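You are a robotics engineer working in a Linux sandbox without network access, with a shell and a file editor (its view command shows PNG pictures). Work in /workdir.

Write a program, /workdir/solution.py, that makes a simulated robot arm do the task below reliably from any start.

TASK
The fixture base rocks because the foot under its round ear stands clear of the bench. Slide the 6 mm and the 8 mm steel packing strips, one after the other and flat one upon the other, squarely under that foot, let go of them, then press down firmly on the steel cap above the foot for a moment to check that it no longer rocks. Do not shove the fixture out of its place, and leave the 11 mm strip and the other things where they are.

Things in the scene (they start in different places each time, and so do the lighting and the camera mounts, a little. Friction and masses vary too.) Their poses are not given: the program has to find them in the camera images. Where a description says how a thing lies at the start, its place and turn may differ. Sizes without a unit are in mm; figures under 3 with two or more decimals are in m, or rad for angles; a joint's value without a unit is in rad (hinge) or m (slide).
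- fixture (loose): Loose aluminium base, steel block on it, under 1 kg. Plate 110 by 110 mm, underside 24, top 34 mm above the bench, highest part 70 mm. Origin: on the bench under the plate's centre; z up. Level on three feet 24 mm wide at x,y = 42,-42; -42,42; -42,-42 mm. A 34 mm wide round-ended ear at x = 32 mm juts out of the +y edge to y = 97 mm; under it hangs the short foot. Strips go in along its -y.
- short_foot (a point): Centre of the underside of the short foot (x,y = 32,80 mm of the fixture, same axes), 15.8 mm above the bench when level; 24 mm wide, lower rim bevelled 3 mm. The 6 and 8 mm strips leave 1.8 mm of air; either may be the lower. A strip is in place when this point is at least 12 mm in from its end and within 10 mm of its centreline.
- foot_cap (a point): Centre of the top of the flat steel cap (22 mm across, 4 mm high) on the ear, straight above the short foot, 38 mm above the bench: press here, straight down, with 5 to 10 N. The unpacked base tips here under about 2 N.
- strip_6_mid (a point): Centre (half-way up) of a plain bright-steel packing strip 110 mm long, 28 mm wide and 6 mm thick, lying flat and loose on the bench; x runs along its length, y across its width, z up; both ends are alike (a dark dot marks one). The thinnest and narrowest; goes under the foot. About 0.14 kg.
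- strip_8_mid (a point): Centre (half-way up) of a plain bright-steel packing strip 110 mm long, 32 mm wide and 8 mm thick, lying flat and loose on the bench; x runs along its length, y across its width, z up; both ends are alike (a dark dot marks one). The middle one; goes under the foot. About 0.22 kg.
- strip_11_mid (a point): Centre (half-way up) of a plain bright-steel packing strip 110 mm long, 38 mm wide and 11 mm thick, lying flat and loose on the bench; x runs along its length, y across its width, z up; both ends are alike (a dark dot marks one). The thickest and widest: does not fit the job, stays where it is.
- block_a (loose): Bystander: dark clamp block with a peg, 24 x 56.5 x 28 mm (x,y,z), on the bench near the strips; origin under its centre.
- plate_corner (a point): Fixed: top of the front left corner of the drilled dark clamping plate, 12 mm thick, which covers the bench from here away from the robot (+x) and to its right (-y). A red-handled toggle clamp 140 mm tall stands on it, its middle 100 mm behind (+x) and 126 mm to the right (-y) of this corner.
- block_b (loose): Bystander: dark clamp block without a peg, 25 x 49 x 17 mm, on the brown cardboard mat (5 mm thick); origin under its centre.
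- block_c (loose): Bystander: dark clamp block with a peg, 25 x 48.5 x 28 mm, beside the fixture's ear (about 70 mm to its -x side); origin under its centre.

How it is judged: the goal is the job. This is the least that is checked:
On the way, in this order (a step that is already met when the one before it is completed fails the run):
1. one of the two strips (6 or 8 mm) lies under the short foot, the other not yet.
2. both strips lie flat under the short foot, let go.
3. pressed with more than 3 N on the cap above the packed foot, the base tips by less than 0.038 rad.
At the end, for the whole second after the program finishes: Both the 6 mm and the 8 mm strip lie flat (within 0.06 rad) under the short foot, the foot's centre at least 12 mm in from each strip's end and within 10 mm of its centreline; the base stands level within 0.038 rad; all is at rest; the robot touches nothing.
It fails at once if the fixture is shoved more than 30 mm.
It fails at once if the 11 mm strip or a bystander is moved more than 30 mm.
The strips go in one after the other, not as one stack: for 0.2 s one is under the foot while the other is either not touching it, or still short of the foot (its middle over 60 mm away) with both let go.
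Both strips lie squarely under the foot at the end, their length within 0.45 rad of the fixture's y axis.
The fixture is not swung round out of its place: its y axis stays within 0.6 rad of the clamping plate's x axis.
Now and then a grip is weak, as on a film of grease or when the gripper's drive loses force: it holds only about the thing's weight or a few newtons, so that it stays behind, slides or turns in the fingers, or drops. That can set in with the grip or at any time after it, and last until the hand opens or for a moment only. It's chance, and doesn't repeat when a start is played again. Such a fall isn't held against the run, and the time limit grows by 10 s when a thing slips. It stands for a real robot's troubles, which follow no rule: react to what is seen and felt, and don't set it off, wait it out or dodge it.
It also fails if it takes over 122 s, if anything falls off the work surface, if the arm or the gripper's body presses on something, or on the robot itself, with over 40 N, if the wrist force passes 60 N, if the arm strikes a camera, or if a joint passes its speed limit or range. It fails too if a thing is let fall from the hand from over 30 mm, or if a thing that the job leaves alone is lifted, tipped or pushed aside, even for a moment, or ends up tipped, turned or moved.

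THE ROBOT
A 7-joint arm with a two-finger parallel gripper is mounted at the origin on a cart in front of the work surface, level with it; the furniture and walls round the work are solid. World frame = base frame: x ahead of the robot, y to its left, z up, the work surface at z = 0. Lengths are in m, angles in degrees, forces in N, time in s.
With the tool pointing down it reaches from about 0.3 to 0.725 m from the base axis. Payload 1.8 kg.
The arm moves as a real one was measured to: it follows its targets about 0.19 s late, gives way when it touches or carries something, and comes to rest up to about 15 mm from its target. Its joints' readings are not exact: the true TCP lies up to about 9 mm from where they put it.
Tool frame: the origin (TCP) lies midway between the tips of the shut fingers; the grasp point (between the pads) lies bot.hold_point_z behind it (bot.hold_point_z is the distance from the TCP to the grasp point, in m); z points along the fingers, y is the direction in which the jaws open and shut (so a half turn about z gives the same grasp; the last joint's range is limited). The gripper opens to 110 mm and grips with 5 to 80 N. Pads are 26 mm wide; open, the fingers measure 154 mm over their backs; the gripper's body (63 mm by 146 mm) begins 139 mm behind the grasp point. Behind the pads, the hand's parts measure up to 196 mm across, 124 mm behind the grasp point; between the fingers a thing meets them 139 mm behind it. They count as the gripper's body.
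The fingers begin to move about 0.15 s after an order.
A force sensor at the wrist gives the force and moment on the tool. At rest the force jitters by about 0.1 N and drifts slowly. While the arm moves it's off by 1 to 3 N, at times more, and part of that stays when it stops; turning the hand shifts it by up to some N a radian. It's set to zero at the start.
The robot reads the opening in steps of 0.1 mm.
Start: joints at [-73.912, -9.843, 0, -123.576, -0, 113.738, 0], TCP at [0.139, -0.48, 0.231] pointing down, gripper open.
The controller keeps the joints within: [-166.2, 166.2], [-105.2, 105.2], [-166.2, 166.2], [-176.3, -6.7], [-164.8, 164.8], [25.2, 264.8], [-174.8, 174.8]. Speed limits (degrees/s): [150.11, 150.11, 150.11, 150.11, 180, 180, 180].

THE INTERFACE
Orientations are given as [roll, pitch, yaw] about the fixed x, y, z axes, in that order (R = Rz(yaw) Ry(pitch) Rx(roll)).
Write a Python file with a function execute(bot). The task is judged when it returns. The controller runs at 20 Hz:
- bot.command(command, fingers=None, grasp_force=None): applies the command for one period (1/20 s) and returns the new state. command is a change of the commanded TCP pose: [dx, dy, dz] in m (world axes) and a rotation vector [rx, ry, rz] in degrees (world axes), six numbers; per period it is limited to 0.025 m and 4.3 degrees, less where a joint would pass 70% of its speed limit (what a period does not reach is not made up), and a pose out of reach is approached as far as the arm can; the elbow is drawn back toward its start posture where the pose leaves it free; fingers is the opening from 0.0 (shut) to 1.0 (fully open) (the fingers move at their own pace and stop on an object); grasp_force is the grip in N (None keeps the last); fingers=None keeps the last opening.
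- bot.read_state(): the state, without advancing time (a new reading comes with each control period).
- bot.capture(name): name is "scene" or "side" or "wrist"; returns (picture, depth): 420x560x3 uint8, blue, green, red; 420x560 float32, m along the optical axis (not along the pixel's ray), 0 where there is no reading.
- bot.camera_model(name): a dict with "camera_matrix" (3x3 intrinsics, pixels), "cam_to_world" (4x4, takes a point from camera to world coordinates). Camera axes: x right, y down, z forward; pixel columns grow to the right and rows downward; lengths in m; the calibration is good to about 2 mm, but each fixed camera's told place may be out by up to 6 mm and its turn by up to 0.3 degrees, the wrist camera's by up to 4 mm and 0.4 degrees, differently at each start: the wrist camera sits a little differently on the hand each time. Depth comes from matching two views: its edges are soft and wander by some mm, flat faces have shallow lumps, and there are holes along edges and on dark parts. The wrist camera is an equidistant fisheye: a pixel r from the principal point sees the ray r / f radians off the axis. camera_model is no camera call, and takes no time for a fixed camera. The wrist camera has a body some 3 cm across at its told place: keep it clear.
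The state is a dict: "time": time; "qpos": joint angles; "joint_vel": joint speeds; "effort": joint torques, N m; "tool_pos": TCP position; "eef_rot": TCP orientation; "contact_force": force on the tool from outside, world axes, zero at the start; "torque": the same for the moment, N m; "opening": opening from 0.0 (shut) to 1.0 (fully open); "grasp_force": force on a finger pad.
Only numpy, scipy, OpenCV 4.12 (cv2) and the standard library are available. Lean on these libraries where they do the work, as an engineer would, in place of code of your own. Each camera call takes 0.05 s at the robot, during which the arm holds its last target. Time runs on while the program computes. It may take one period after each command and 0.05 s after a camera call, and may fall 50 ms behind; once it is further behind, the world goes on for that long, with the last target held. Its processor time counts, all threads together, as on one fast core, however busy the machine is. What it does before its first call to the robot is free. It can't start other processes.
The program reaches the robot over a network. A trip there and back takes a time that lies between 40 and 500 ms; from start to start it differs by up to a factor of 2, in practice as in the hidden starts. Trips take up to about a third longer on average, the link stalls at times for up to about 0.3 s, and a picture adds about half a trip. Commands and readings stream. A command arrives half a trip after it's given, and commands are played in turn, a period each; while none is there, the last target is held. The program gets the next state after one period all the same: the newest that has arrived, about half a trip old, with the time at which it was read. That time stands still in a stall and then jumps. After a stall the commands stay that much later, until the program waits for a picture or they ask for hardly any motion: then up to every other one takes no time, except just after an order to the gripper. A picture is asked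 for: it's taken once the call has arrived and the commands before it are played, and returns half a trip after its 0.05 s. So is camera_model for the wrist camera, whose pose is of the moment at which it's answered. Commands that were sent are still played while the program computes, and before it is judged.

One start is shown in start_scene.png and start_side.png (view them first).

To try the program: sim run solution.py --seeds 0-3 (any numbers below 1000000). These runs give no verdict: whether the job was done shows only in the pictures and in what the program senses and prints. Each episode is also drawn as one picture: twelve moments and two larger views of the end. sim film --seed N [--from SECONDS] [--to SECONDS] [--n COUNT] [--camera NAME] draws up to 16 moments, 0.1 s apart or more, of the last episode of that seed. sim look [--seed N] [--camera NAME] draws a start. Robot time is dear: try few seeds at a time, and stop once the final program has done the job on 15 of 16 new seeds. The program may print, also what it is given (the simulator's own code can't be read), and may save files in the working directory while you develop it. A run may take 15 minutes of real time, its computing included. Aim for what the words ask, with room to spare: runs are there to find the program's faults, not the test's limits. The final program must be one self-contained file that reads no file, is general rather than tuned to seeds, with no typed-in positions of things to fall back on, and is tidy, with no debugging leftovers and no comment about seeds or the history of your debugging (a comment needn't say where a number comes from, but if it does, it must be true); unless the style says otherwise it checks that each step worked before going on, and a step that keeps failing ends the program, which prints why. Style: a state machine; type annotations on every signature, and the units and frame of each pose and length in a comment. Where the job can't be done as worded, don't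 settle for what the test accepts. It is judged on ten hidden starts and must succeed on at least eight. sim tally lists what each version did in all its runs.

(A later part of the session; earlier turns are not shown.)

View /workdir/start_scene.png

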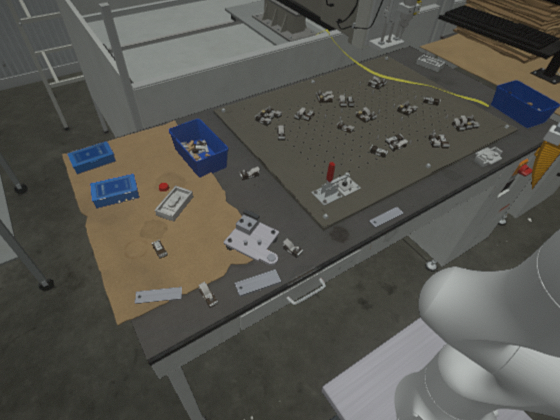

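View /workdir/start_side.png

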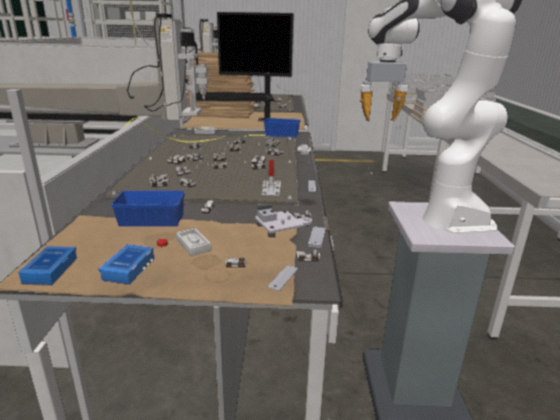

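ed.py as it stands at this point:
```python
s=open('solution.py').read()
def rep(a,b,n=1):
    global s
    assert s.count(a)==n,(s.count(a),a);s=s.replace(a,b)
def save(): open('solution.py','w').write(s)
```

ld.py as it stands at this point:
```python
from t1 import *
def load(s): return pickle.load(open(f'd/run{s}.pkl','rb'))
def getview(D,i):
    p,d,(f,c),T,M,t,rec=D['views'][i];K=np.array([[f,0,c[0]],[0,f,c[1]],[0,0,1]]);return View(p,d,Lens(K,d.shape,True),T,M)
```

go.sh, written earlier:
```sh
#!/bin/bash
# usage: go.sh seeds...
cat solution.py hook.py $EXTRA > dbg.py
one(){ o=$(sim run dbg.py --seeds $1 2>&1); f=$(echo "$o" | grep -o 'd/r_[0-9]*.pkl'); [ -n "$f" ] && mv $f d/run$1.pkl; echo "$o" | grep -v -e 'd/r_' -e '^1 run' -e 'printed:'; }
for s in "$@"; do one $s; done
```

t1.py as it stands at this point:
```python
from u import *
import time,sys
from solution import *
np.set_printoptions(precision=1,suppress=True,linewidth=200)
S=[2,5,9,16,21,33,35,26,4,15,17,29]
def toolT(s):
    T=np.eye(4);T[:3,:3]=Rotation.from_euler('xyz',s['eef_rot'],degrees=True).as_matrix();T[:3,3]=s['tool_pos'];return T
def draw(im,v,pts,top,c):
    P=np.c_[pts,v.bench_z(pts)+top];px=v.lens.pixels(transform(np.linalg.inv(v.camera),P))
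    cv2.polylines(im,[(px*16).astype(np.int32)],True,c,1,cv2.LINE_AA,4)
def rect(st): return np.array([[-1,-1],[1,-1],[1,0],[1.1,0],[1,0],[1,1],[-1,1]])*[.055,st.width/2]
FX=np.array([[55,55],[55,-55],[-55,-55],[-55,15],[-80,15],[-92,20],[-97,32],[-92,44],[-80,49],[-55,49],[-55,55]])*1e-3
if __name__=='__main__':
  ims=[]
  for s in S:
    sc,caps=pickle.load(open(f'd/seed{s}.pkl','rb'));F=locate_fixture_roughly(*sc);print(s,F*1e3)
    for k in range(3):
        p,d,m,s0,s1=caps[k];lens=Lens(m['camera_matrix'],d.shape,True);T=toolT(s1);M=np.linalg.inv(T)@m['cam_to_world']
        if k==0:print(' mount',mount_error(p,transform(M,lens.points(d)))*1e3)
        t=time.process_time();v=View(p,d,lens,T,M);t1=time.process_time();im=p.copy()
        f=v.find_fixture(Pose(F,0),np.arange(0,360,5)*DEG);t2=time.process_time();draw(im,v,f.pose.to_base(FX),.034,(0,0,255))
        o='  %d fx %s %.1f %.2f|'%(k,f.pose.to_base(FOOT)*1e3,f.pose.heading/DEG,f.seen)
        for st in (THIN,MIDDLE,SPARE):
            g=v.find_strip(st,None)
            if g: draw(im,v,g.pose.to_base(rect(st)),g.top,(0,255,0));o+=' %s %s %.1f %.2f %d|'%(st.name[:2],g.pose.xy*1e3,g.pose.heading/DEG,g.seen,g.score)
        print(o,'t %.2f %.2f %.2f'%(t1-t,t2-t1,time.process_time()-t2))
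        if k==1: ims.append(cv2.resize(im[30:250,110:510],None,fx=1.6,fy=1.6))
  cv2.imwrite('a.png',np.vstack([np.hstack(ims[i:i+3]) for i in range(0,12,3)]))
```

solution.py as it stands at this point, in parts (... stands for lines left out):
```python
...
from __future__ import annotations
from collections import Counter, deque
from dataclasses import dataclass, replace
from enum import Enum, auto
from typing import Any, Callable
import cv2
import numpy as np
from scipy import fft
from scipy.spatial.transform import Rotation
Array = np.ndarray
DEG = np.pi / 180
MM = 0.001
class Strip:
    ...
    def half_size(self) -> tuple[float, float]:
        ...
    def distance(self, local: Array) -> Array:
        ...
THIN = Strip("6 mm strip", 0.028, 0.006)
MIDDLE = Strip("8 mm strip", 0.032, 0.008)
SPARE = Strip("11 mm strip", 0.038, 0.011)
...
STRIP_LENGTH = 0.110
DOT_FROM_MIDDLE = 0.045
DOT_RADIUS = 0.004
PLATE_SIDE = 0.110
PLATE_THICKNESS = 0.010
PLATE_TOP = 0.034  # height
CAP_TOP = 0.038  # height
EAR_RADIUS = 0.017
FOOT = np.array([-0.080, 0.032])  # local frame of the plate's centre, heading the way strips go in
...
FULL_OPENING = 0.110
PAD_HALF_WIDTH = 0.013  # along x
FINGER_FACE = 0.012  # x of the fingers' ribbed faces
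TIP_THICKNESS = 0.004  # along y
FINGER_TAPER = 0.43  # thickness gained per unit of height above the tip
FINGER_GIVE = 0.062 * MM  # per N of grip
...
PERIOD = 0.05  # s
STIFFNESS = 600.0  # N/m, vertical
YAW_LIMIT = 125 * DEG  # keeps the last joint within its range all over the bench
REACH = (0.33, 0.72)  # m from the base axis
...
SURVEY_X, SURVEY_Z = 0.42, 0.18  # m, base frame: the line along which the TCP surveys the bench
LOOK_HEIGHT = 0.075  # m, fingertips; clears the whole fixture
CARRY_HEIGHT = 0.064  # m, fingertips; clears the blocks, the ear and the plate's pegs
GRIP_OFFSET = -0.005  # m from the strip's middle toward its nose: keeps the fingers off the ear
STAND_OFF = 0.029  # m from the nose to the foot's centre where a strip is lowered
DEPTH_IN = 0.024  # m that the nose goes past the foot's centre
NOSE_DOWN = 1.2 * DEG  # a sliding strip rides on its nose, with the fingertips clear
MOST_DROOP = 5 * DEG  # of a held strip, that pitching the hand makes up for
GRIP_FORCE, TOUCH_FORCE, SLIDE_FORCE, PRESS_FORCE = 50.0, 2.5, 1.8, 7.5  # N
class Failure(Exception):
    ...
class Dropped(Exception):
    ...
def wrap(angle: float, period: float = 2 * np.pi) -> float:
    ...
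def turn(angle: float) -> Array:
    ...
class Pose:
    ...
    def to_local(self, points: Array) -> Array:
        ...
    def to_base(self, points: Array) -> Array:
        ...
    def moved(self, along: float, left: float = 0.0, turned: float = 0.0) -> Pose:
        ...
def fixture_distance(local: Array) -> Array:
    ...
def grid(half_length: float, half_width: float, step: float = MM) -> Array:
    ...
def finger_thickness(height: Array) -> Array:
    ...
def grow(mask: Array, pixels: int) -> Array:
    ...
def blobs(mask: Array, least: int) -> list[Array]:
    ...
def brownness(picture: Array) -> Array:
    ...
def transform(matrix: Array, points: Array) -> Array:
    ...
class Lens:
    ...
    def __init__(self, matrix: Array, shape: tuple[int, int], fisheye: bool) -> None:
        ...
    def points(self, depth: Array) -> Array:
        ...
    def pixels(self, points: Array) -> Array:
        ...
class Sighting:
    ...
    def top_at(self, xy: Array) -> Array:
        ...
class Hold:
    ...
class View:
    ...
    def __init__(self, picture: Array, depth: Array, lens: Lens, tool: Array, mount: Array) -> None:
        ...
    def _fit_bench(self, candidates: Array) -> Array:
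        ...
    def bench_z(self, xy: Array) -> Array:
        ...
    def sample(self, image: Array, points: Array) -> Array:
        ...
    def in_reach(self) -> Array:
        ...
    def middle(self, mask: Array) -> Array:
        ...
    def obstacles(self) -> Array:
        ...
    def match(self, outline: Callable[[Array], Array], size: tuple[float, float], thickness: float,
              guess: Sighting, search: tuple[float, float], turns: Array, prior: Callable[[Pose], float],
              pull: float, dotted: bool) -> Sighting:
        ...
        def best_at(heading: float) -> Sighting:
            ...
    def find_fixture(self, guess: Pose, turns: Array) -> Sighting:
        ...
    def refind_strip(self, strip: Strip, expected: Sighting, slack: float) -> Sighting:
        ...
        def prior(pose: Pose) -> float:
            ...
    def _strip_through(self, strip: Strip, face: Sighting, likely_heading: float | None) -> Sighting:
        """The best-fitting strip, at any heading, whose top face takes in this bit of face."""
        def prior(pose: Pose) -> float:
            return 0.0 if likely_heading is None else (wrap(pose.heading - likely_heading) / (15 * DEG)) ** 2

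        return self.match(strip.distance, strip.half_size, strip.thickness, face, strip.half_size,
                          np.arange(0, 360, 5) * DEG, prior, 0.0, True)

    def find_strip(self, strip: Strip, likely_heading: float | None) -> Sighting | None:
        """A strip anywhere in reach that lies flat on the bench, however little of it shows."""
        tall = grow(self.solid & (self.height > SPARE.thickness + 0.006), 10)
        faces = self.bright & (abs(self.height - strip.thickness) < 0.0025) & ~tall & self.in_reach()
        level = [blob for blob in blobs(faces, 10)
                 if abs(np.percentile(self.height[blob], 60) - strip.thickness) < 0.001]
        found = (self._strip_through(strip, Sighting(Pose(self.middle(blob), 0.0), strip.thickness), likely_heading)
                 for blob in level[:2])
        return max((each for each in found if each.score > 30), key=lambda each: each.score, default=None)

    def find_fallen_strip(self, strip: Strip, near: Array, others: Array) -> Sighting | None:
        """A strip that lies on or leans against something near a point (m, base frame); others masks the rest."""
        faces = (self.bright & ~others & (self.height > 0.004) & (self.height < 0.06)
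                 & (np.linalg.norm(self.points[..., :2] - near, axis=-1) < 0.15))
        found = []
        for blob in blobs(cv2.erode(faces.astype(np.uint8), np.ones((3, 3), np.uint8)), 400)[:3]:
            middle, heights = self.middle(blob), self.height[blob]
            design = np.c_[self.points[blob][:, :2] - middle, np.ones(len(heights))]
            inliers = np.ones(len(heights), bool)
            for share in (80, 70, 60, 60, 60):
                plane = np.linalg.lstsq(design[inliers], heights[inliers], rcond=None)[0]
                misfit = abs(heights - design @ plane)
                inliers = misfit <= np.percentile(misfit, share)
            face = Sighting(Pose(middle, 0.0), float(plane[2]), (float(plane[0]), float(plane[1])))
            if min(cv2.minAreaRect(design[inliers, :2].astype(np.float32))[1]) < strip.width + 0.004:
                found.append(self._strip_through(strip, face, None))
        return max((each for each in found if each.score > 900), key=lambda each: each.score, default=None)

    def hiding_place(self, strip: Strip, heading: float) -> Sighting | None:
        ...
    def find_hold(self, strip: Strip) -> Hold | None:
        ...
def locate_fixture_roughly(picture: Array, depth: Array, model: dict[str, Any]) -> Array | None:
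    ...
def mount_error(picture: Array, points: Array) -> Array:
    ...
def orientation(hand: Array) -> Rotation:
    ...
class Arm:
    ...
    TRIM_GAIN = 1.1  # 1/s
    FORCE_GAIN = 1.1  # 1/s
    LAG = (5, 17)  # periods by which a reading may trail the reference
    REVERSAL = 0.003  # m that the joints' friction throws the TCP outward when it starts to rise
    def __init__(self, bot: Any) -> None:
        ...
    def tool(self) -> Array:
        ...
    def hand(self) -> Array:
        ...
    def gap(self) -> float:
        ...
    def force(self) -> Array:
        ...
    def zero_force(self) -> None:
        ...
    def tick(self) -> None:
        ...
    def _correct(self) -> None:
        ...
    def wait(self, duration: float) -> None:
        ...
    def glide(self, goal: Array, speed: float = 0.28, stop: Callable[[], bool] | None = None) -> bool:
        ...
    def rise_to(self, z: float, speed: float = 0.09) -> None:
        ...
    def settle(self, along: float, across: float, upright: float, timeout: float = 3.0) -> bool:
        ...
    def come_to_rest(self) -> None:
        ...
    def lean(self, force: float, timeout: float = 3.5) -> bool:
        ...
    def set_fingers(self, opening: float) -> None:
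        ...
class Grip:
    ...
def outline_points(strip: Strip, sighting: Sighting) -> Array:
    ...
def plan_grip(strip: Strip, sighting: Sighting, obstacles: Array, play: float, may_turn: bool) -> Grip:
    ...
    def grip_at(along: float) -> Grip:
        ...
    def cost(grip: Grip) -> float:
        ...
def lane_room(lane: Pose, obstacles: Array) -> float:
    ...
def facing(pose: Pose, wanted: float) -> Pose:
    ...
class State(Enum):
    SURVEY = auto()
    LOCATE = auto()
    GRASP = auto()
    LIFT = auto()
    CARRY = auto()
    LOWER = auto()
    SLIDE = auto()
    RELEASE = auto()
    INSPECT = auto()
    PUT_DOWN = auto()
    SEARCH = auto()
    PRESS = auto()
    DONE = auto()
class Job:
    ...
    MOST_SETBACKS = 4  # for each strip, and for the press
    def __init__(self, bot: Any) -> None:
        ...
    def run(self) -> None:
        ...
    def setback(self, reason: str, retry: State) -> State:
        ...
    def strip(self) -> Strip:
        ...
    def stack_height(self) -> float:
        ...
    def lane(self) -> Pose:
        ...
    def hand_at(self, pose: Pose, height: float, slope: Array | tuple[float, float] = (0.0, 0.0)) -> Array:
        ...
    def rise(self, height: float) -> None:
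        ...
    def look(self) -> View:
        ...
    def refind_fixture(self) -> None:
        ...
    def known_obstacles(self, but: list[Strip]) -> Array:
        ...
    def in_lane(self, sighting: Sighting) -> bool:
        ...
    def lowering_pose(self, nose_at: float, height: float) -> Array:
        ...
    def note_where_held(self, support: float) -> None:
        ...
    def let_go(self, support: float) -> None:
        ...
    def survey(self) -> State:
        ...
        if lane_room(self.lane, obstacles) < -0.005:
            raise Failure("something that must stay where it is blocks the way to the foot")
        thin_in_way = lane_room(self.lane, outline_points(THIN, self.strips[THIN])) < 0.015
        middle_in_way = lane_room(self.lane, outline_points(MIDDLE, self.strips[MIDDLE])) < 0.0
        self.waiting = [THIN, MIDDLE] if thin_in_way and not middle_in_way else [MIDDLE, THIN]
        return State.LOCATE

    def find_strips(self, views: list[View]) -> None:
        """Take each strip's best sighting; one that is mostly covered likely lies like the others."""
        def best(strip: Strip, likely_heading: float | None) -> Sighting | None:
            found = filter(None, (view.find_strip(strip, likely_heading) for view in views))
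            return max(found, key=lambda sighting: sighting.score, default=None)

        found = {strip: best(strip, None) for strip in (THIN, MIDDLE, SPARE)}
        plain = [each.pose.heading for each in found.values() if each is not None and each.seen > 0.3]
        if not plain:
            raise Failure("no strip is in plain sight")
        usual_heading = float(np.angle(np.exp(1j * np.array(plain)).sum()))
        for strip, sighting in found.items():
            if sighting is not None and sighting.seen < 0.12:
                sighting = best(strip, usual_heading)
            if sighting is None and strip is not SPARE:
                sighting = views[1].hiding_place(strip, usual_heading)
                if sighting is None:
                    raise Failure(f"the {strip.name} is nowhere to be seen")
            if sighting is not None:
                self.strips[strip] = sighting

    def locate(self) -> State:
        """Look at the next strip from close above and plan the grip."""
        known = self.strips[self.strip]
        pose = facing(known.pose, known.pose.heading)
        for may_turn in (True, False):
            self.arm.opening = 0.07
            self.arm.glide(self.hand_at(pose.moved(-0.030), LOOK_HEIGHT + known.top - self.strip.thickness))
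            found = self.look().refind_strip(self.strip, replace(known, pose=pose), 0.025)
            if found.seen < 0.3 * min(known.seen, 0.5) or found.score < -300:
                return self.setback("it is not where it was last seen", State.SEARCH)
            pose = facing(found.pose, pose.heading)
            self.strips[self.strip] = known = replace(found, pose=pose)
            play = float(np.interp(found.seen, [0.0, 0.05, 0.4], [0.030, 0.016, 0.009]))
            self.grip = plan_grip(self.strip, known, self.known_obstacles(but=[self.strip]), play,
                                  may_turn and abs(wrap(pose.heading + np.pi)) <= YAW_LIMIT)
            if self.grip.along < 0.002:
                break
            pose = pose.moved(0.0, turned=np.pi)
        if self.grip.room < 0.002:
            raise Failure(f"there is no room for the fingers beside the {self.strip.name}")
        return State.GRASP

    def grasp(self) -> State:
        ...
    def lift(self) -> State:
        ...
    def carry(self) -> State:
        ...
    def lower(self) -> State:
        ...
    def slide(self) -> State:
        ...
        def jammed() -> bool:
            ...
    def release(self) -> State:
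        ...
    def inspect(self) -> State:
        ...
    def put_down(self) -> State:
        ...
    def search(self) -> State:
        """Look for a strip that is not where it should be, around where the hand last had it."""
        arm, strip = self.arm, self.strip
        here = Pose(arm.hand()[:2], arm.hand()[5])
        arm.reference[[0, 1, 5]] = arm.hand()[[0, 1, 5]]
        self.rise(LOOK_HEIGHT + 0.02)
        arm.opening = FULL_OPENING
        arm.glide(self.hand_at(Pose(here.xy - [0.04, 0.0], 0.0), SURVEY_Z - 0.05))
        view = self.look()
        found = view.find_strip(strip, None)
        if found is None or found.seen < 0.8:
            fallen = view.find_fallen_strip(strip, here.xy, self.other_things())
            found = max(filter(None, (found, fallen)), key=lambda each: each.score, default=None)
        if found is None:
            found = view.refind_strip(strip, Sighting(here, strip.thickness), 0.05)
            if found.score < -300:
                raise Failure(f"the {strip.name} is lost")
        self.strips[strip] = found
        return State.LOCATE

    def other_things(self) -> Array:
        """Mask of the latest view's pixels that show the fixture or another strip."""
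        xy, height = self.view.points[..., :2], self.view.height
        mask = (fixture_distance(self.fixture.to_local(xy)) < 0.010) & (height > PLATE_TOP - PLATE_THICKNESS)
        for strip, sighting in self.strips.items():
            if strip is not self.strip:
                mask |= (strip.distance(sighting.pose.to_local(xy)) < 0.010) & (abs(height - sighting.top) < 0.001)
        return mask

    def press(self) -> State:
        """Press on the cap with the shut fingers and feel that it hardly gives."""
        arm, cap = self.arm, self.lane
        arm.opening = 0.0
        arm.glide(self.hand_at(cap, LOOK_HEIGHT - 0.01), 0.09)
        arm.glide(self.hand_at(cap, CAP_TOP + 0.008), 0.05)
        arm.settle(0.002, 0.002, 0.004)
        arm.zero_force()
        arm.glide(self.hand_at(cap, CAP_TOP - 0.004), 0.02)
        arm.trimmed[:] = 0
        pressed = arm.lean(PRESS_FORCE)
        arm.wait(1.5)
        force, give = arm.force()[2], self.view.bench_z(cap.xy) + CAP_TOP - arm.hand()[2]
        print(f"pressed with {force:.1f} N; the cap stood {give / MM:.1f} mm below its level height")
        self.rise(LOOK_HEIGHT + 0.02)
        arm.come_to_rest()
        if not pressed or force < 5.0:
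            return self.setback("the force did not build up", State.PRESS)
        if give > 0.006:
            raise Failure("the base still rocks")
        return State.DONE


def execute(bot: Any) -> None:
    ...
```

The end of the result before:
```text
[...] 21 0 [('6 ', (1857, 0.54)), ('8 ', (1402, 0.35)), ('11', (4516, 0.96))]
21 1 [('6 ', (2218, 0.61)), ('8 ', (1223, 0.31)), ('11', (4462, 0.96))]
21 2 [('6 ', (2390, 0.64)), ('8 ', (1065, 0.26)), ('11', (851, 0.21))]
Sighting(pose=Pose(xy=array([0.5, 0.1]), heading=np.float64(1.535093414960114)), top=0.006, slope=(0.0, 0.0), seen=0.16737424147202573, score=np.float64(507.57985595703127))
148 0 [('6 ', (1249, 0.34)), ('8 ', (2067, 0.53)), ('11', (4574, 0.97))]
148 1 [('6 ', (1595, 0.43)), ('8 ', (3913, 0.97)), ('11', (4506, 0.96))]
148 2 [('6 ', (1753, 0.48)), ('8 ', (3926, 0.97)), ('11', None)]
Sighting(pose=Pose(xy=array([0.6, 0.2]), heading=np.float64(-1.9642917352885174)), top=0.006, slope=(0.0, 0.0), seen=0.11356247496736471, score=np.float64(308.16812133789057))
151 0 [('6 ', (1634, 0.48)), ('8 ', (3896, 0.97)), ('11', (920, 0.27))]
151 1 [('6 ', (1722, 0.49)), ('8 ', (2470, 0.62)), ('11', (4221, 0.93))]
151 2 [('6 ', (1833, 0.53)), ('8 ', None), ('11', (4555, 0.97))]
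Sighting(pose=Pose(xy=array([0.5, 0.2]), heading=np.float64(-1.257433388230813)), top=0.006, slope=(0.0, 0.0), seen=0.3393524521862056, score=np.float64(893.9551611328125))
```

```bash
cd /workdir; python3 - <<'E'
from ed import *
import ed
def between(a,b,new):
    i=ed.s.index(a);j=ed.s.index(b,i);ed.s=ed.s[:i]+new+ed.s[j:]
rep('''    def find_strip(self, strip: Strip, likely_heading: float | None) -> Sighting | None:
        """A strip anywhere in reach that lies flat on the bench, however little of it shows."""
''','''    def find_strip(self, strip: Strip, likely_heading: float | None, others: dict[Strip, Sighting]) -> Sighting | None:
        """A strip in reach that lies flat on the bench, however little of it shows, clear of the others."""
''')
rep('''& ~tall & self.in_reach()
        level''','''& ~tall & self.in_reach()
        for other, sighting in others.items():
            faces[faces] = other.distance(sighting.pose.to_local(self.points[faces][:, :2])) > 0.012
        level''')
between("    def find_strips(self","    def locate(self",'''    def find_strips(self, views: list[View]) -> None:
        """Take each strip's best sighting, plainest first; one that is mostly covered likely lies like those."""
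        def best(strip: Strip, likely_heading: float | None) -> Sighting | None:
            found = filter(None, (view.find_strip(strip, likely_heading, self.strips) for view in views))
            return max(found, key=lambda sighting: sighting.score, default=None)

        first = {strip: best(strip, None) for strip in (THIN, MIDDLE, SPARE)}
        for strip in sorted(first, key=lambda each: -first[each].score if first[each] else 0.0):
            sighting = first[strip]
            if self.strips and (sighting is None or sighting.seen < 0.3):
                usual_heading = float(np.angle(sum(np.exp(1j * each.pose.heading) * each.seen
                                                   for each in self.strips.values())))
                sighting = best(strip, usual_heading)
                if sighting is None and strip is not SPARE:
                    sighting = views[1].hiding_place(strip, usual_heading)
            if sighting is not None:
                self.strips[strip] = sighting
            elif strip is not SPARE:
                raise Failure(f"the {strip.name} is nowhere to be seen")

''')
rep('''        found = view.find_strip(strip, None)
        if found is None or found.seen < 0.8:
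            fallen = view.find_fallen_strip(strip, here.xy, self.other_things())
''','''        others = {other: sighting for other, sighting in self.strips.items() if other is not strip}
        found = view.find_strip(strip, None, others)
        if found is None or found.seen < 0.8:
            fallen = view.find_fallen_strip(strip, here.xy, others, self.fixture)
''')
between("    def other_things(self","    def press(self","")
rep('''    def find_fallen_strip(self, strip: Strip, near: Array, others: Array) -> Sighting | None:
        """A strip that lies on or leans against something near a point (m, base frame); others masks the rest."""
        faces = (self.bright & ~others & (self.height > 0.004) & (self.height < 0.06)
                 & (np.linalg.norm(self.points[..., :2] - near, axis=-1) < 0.15))
        found = []
''','''    def find_fallen_strip(self, strip: Strip, near: Array, others: dict[Strip, Sighting],
                          fixture: Pose) -> Sighting | None:
        """A strip that lies on or leans against something, near a point (m, base frame)."""
        faces = (self.bright & (self.height > 0.004) & (self.height < 0.06)
                 & (np.linalg.norm(self.points[..., :2] - near, axis=-1) < 0.15))
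        xy, height = self.points[faces][:, :2], self.height[faces]
        taken = (fixture_distance(fixture.to_local(xy)) < 0.010) & (height > PLATE_TOP - PLATE_THICKNESS)
        for other, sighting in others.items():
            taken |= (other.distance(sighting.pose.to_local(xy)) < 0.010) & (abs(height - sighting.top) < 0.001)
        faces[faces] = ~taken
        found = []
''')
save()
E
sed -i 's/v.find_strip(st,None)/v.find_strip(st,None,{})/' t1.py
python3 - <<'E'
from ld import *
for s in [2,9,16,21,33,35]:
    sc,caps=pickle.load(open(f'd/seed{s}.pkl','rb'));vs=[]
    for p,d,m,s0,s1 in [caps[0],caps[2],caps[1]]:
        T=toolT(s1);vs.append(View(p,d,Lens(m['camera_matrix'],d.shape,True),T,np.linalg.inv(T)@m['cam_to_world']))
    j=Job.__new__(Job);j.strips={};j.find_strips(vs);print(s,[(k.name[:2],g.pose.xy*1e3,round(g.pose.heading/DEG),round(g.seen,2)) for k,g in j.strips.items()])
E
cat > inj.py <<'E'

# test harness: open the fingers briefly at a chosen moment to mimic a slip
def _inject(plan):
    global execute
    inner=execute
    def execute(bot):
        class B:
            n=0;cnt=0;key=None
            def __getattr__(s,k): return getattr(bot,k)
            def command(s,c,fingers=None,grasp_force=None):
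                if _D['ev']:
                    name=_D['ev'][-1][1];key=(name,len(_D['job'].packed))
                    s.cnt=s.cnt+1 if key==s.key else 0;s.key=key
                    if plan.get(key)==s.cnt: plan.pop(key);s.n=5;_say('<<slip>>')
                if s.n>0: s.n-=1;fingers=.36
                return bot.command(c,fingers=fingers,grasp_force=grasp_force)
        inner(B())
E
(cat inj.py; echo "_inject({('carry',0):14,('lower',1):35})") > x.py; EXTRA=x.py ./go.sh 109; ./go.sh 140
```

```text
2 [('11', array([ 428.8, -231.4]), 100, 0.98), ('8 ', array([473.1, 280.6]), 56, 0.96), ('6 ', array([553.5, 164.5]), 106, 0.16)]
9 [('11', array([437.4, 373.1]), 110, 0.97), ('8 ', array([ 432.9, -308.2]), 99, 0.96), ('6 ', array([524.2, 234.5]), 114, 0.17)]
16 [('11', array([501.4, 375.6]), 96, 0.98), ('6 ', array([ 436. , -209.9]), 95, 0.96), ('8 ', array([515.3, 140.9]), 96, 0.16)]
21 [('11', array([ 437.8, -268.5]), 77, 0.98), ('6 ', array([508.6, 276.3]), 90, 0.64), ('8 ', array([521.1,  93.3]), 84, 0.34)]
33 [('11', array([485.1, 370.8]), 80, 0.98), ('8 ', array([ 434.5, -255.5]), 90, 0.96), ('6 ', array([495.6, 229.9]), 168, 0.11)]
35 [('11', array([ 434.1, -254.7]), 87, 0.97), ('8 ', array([439.2, 317.8]), 67, 0.96), ('6 ', array([522.1, 191. ]), 85, 0.07)]
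seed 109: ran (122.62 s, 1.74 s of it while the program computed)
  peaks (forces smoothed over 0.04 s; joint_speed as a share of its limit): {'wrist_N': 5.39, 'joint_speed': 0.59}
    24.5 s, 6 mm strip: it slipped out of the fingers; going on with SEARCH
    6 mm strip: 23 mm in, 1 mm off centre, 4 degrees off square, 58% in sight
    71.7 s, 8 mm strip: it slipped out of the fingers; going on with SEARCH
    87.6 s, 8 mm strip: the fingers closed to 28.6 mm with 51 N; going on with LOCATE
    98.9 s, 8 mm strip: the fingers closed to 28.6 mm with 50 N; going on with LOCATE
    109.8 s, 8 mm strip: the fingers closed to 28.6 mm with 50 N; going on with LOCATE
    stopped: 8 mm strip: the fingers closed to 28.6 mm with 50 N, after 4 earlier setbacks
    |survey@0 foot [615.  39.] 9 turn 0 6 {'11': 0.98, '8 ': 0.97, '6 ': 0.6} |locate@11 grip -5/0/46/24 |grasp@17 z-1.3 gap 27.8 |lift@21 hold 61.0/-0.1/-0.0 |carry@23 <<slip>> |search@25 |locate@27 grip -5/0/46/66 |grasp@30 z-0.3 gap 27.7 |lift@38 hold 57.5/0.3/-0.1 |carry@40 hold 57.5/0.3/-0.1 |lower@44 z0.9 |slide@53 |release@56 |inspect@57 |locate@59 grip -5/0/50/37 |grasp@63 z0.3 gap 32.1 |lift@71 |search@72 |locate@75 grip -5/0/50/28 |grasp@78 z-0.0 gap 50.0 |locate@88 grip -5/0/50/31 |grasp@90 z-0.2 gap 50.0 |locate@99 grip -5/0/50/34 |grasp@100 z-0.3 gap 50.0 |locate@110 grip -5/0/50/36 |grasp@111 z-0.3
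seed 109 drawn, picture: /workdir/pics/film_22_109.png
seed 140: ran (52.34 s, 1.37 s of it while the program computed)
  peaks (forces smoothed over 0.04 s; joint_speed as a share of its limit): {'wrist_N': 3.91, 'joint_speed': 0.56}
    14.6 s, 6 mm strip: it is not where it was last seen; going on with SEARCH
    20.7 s, 6 mm strip: it is not where it was last seen; going on with SEARCH
    26.6 s, 6 mm strip: it is not where it was last seen; going on with SEARCH
    39.9 s, 6 mm strip: it slipped out of the fingers; going on with SEARCH
    stopped: 6 mm strip: the fingers closed to 22.8 mm with 50 N, after 4 earlier setbacks
    |survey@0 foot [575.  79.] -1 turn 0 6 {'11': 0.98, '8 ': 0.97, '6 ': 0.03} |locate@11 |search@15 |locate@18 |search@21 |locate@24 |search@27 |locate@30 grip -5/0/86/1000 |grasp@32 z-2.0 gap 27.7 |lift@37 |search@40 |locate@43 grip -5/0/47/1000 |grasp@46 z0.1
seed 140 drawn, picture: /workdir/pics/film_23_140.png
```

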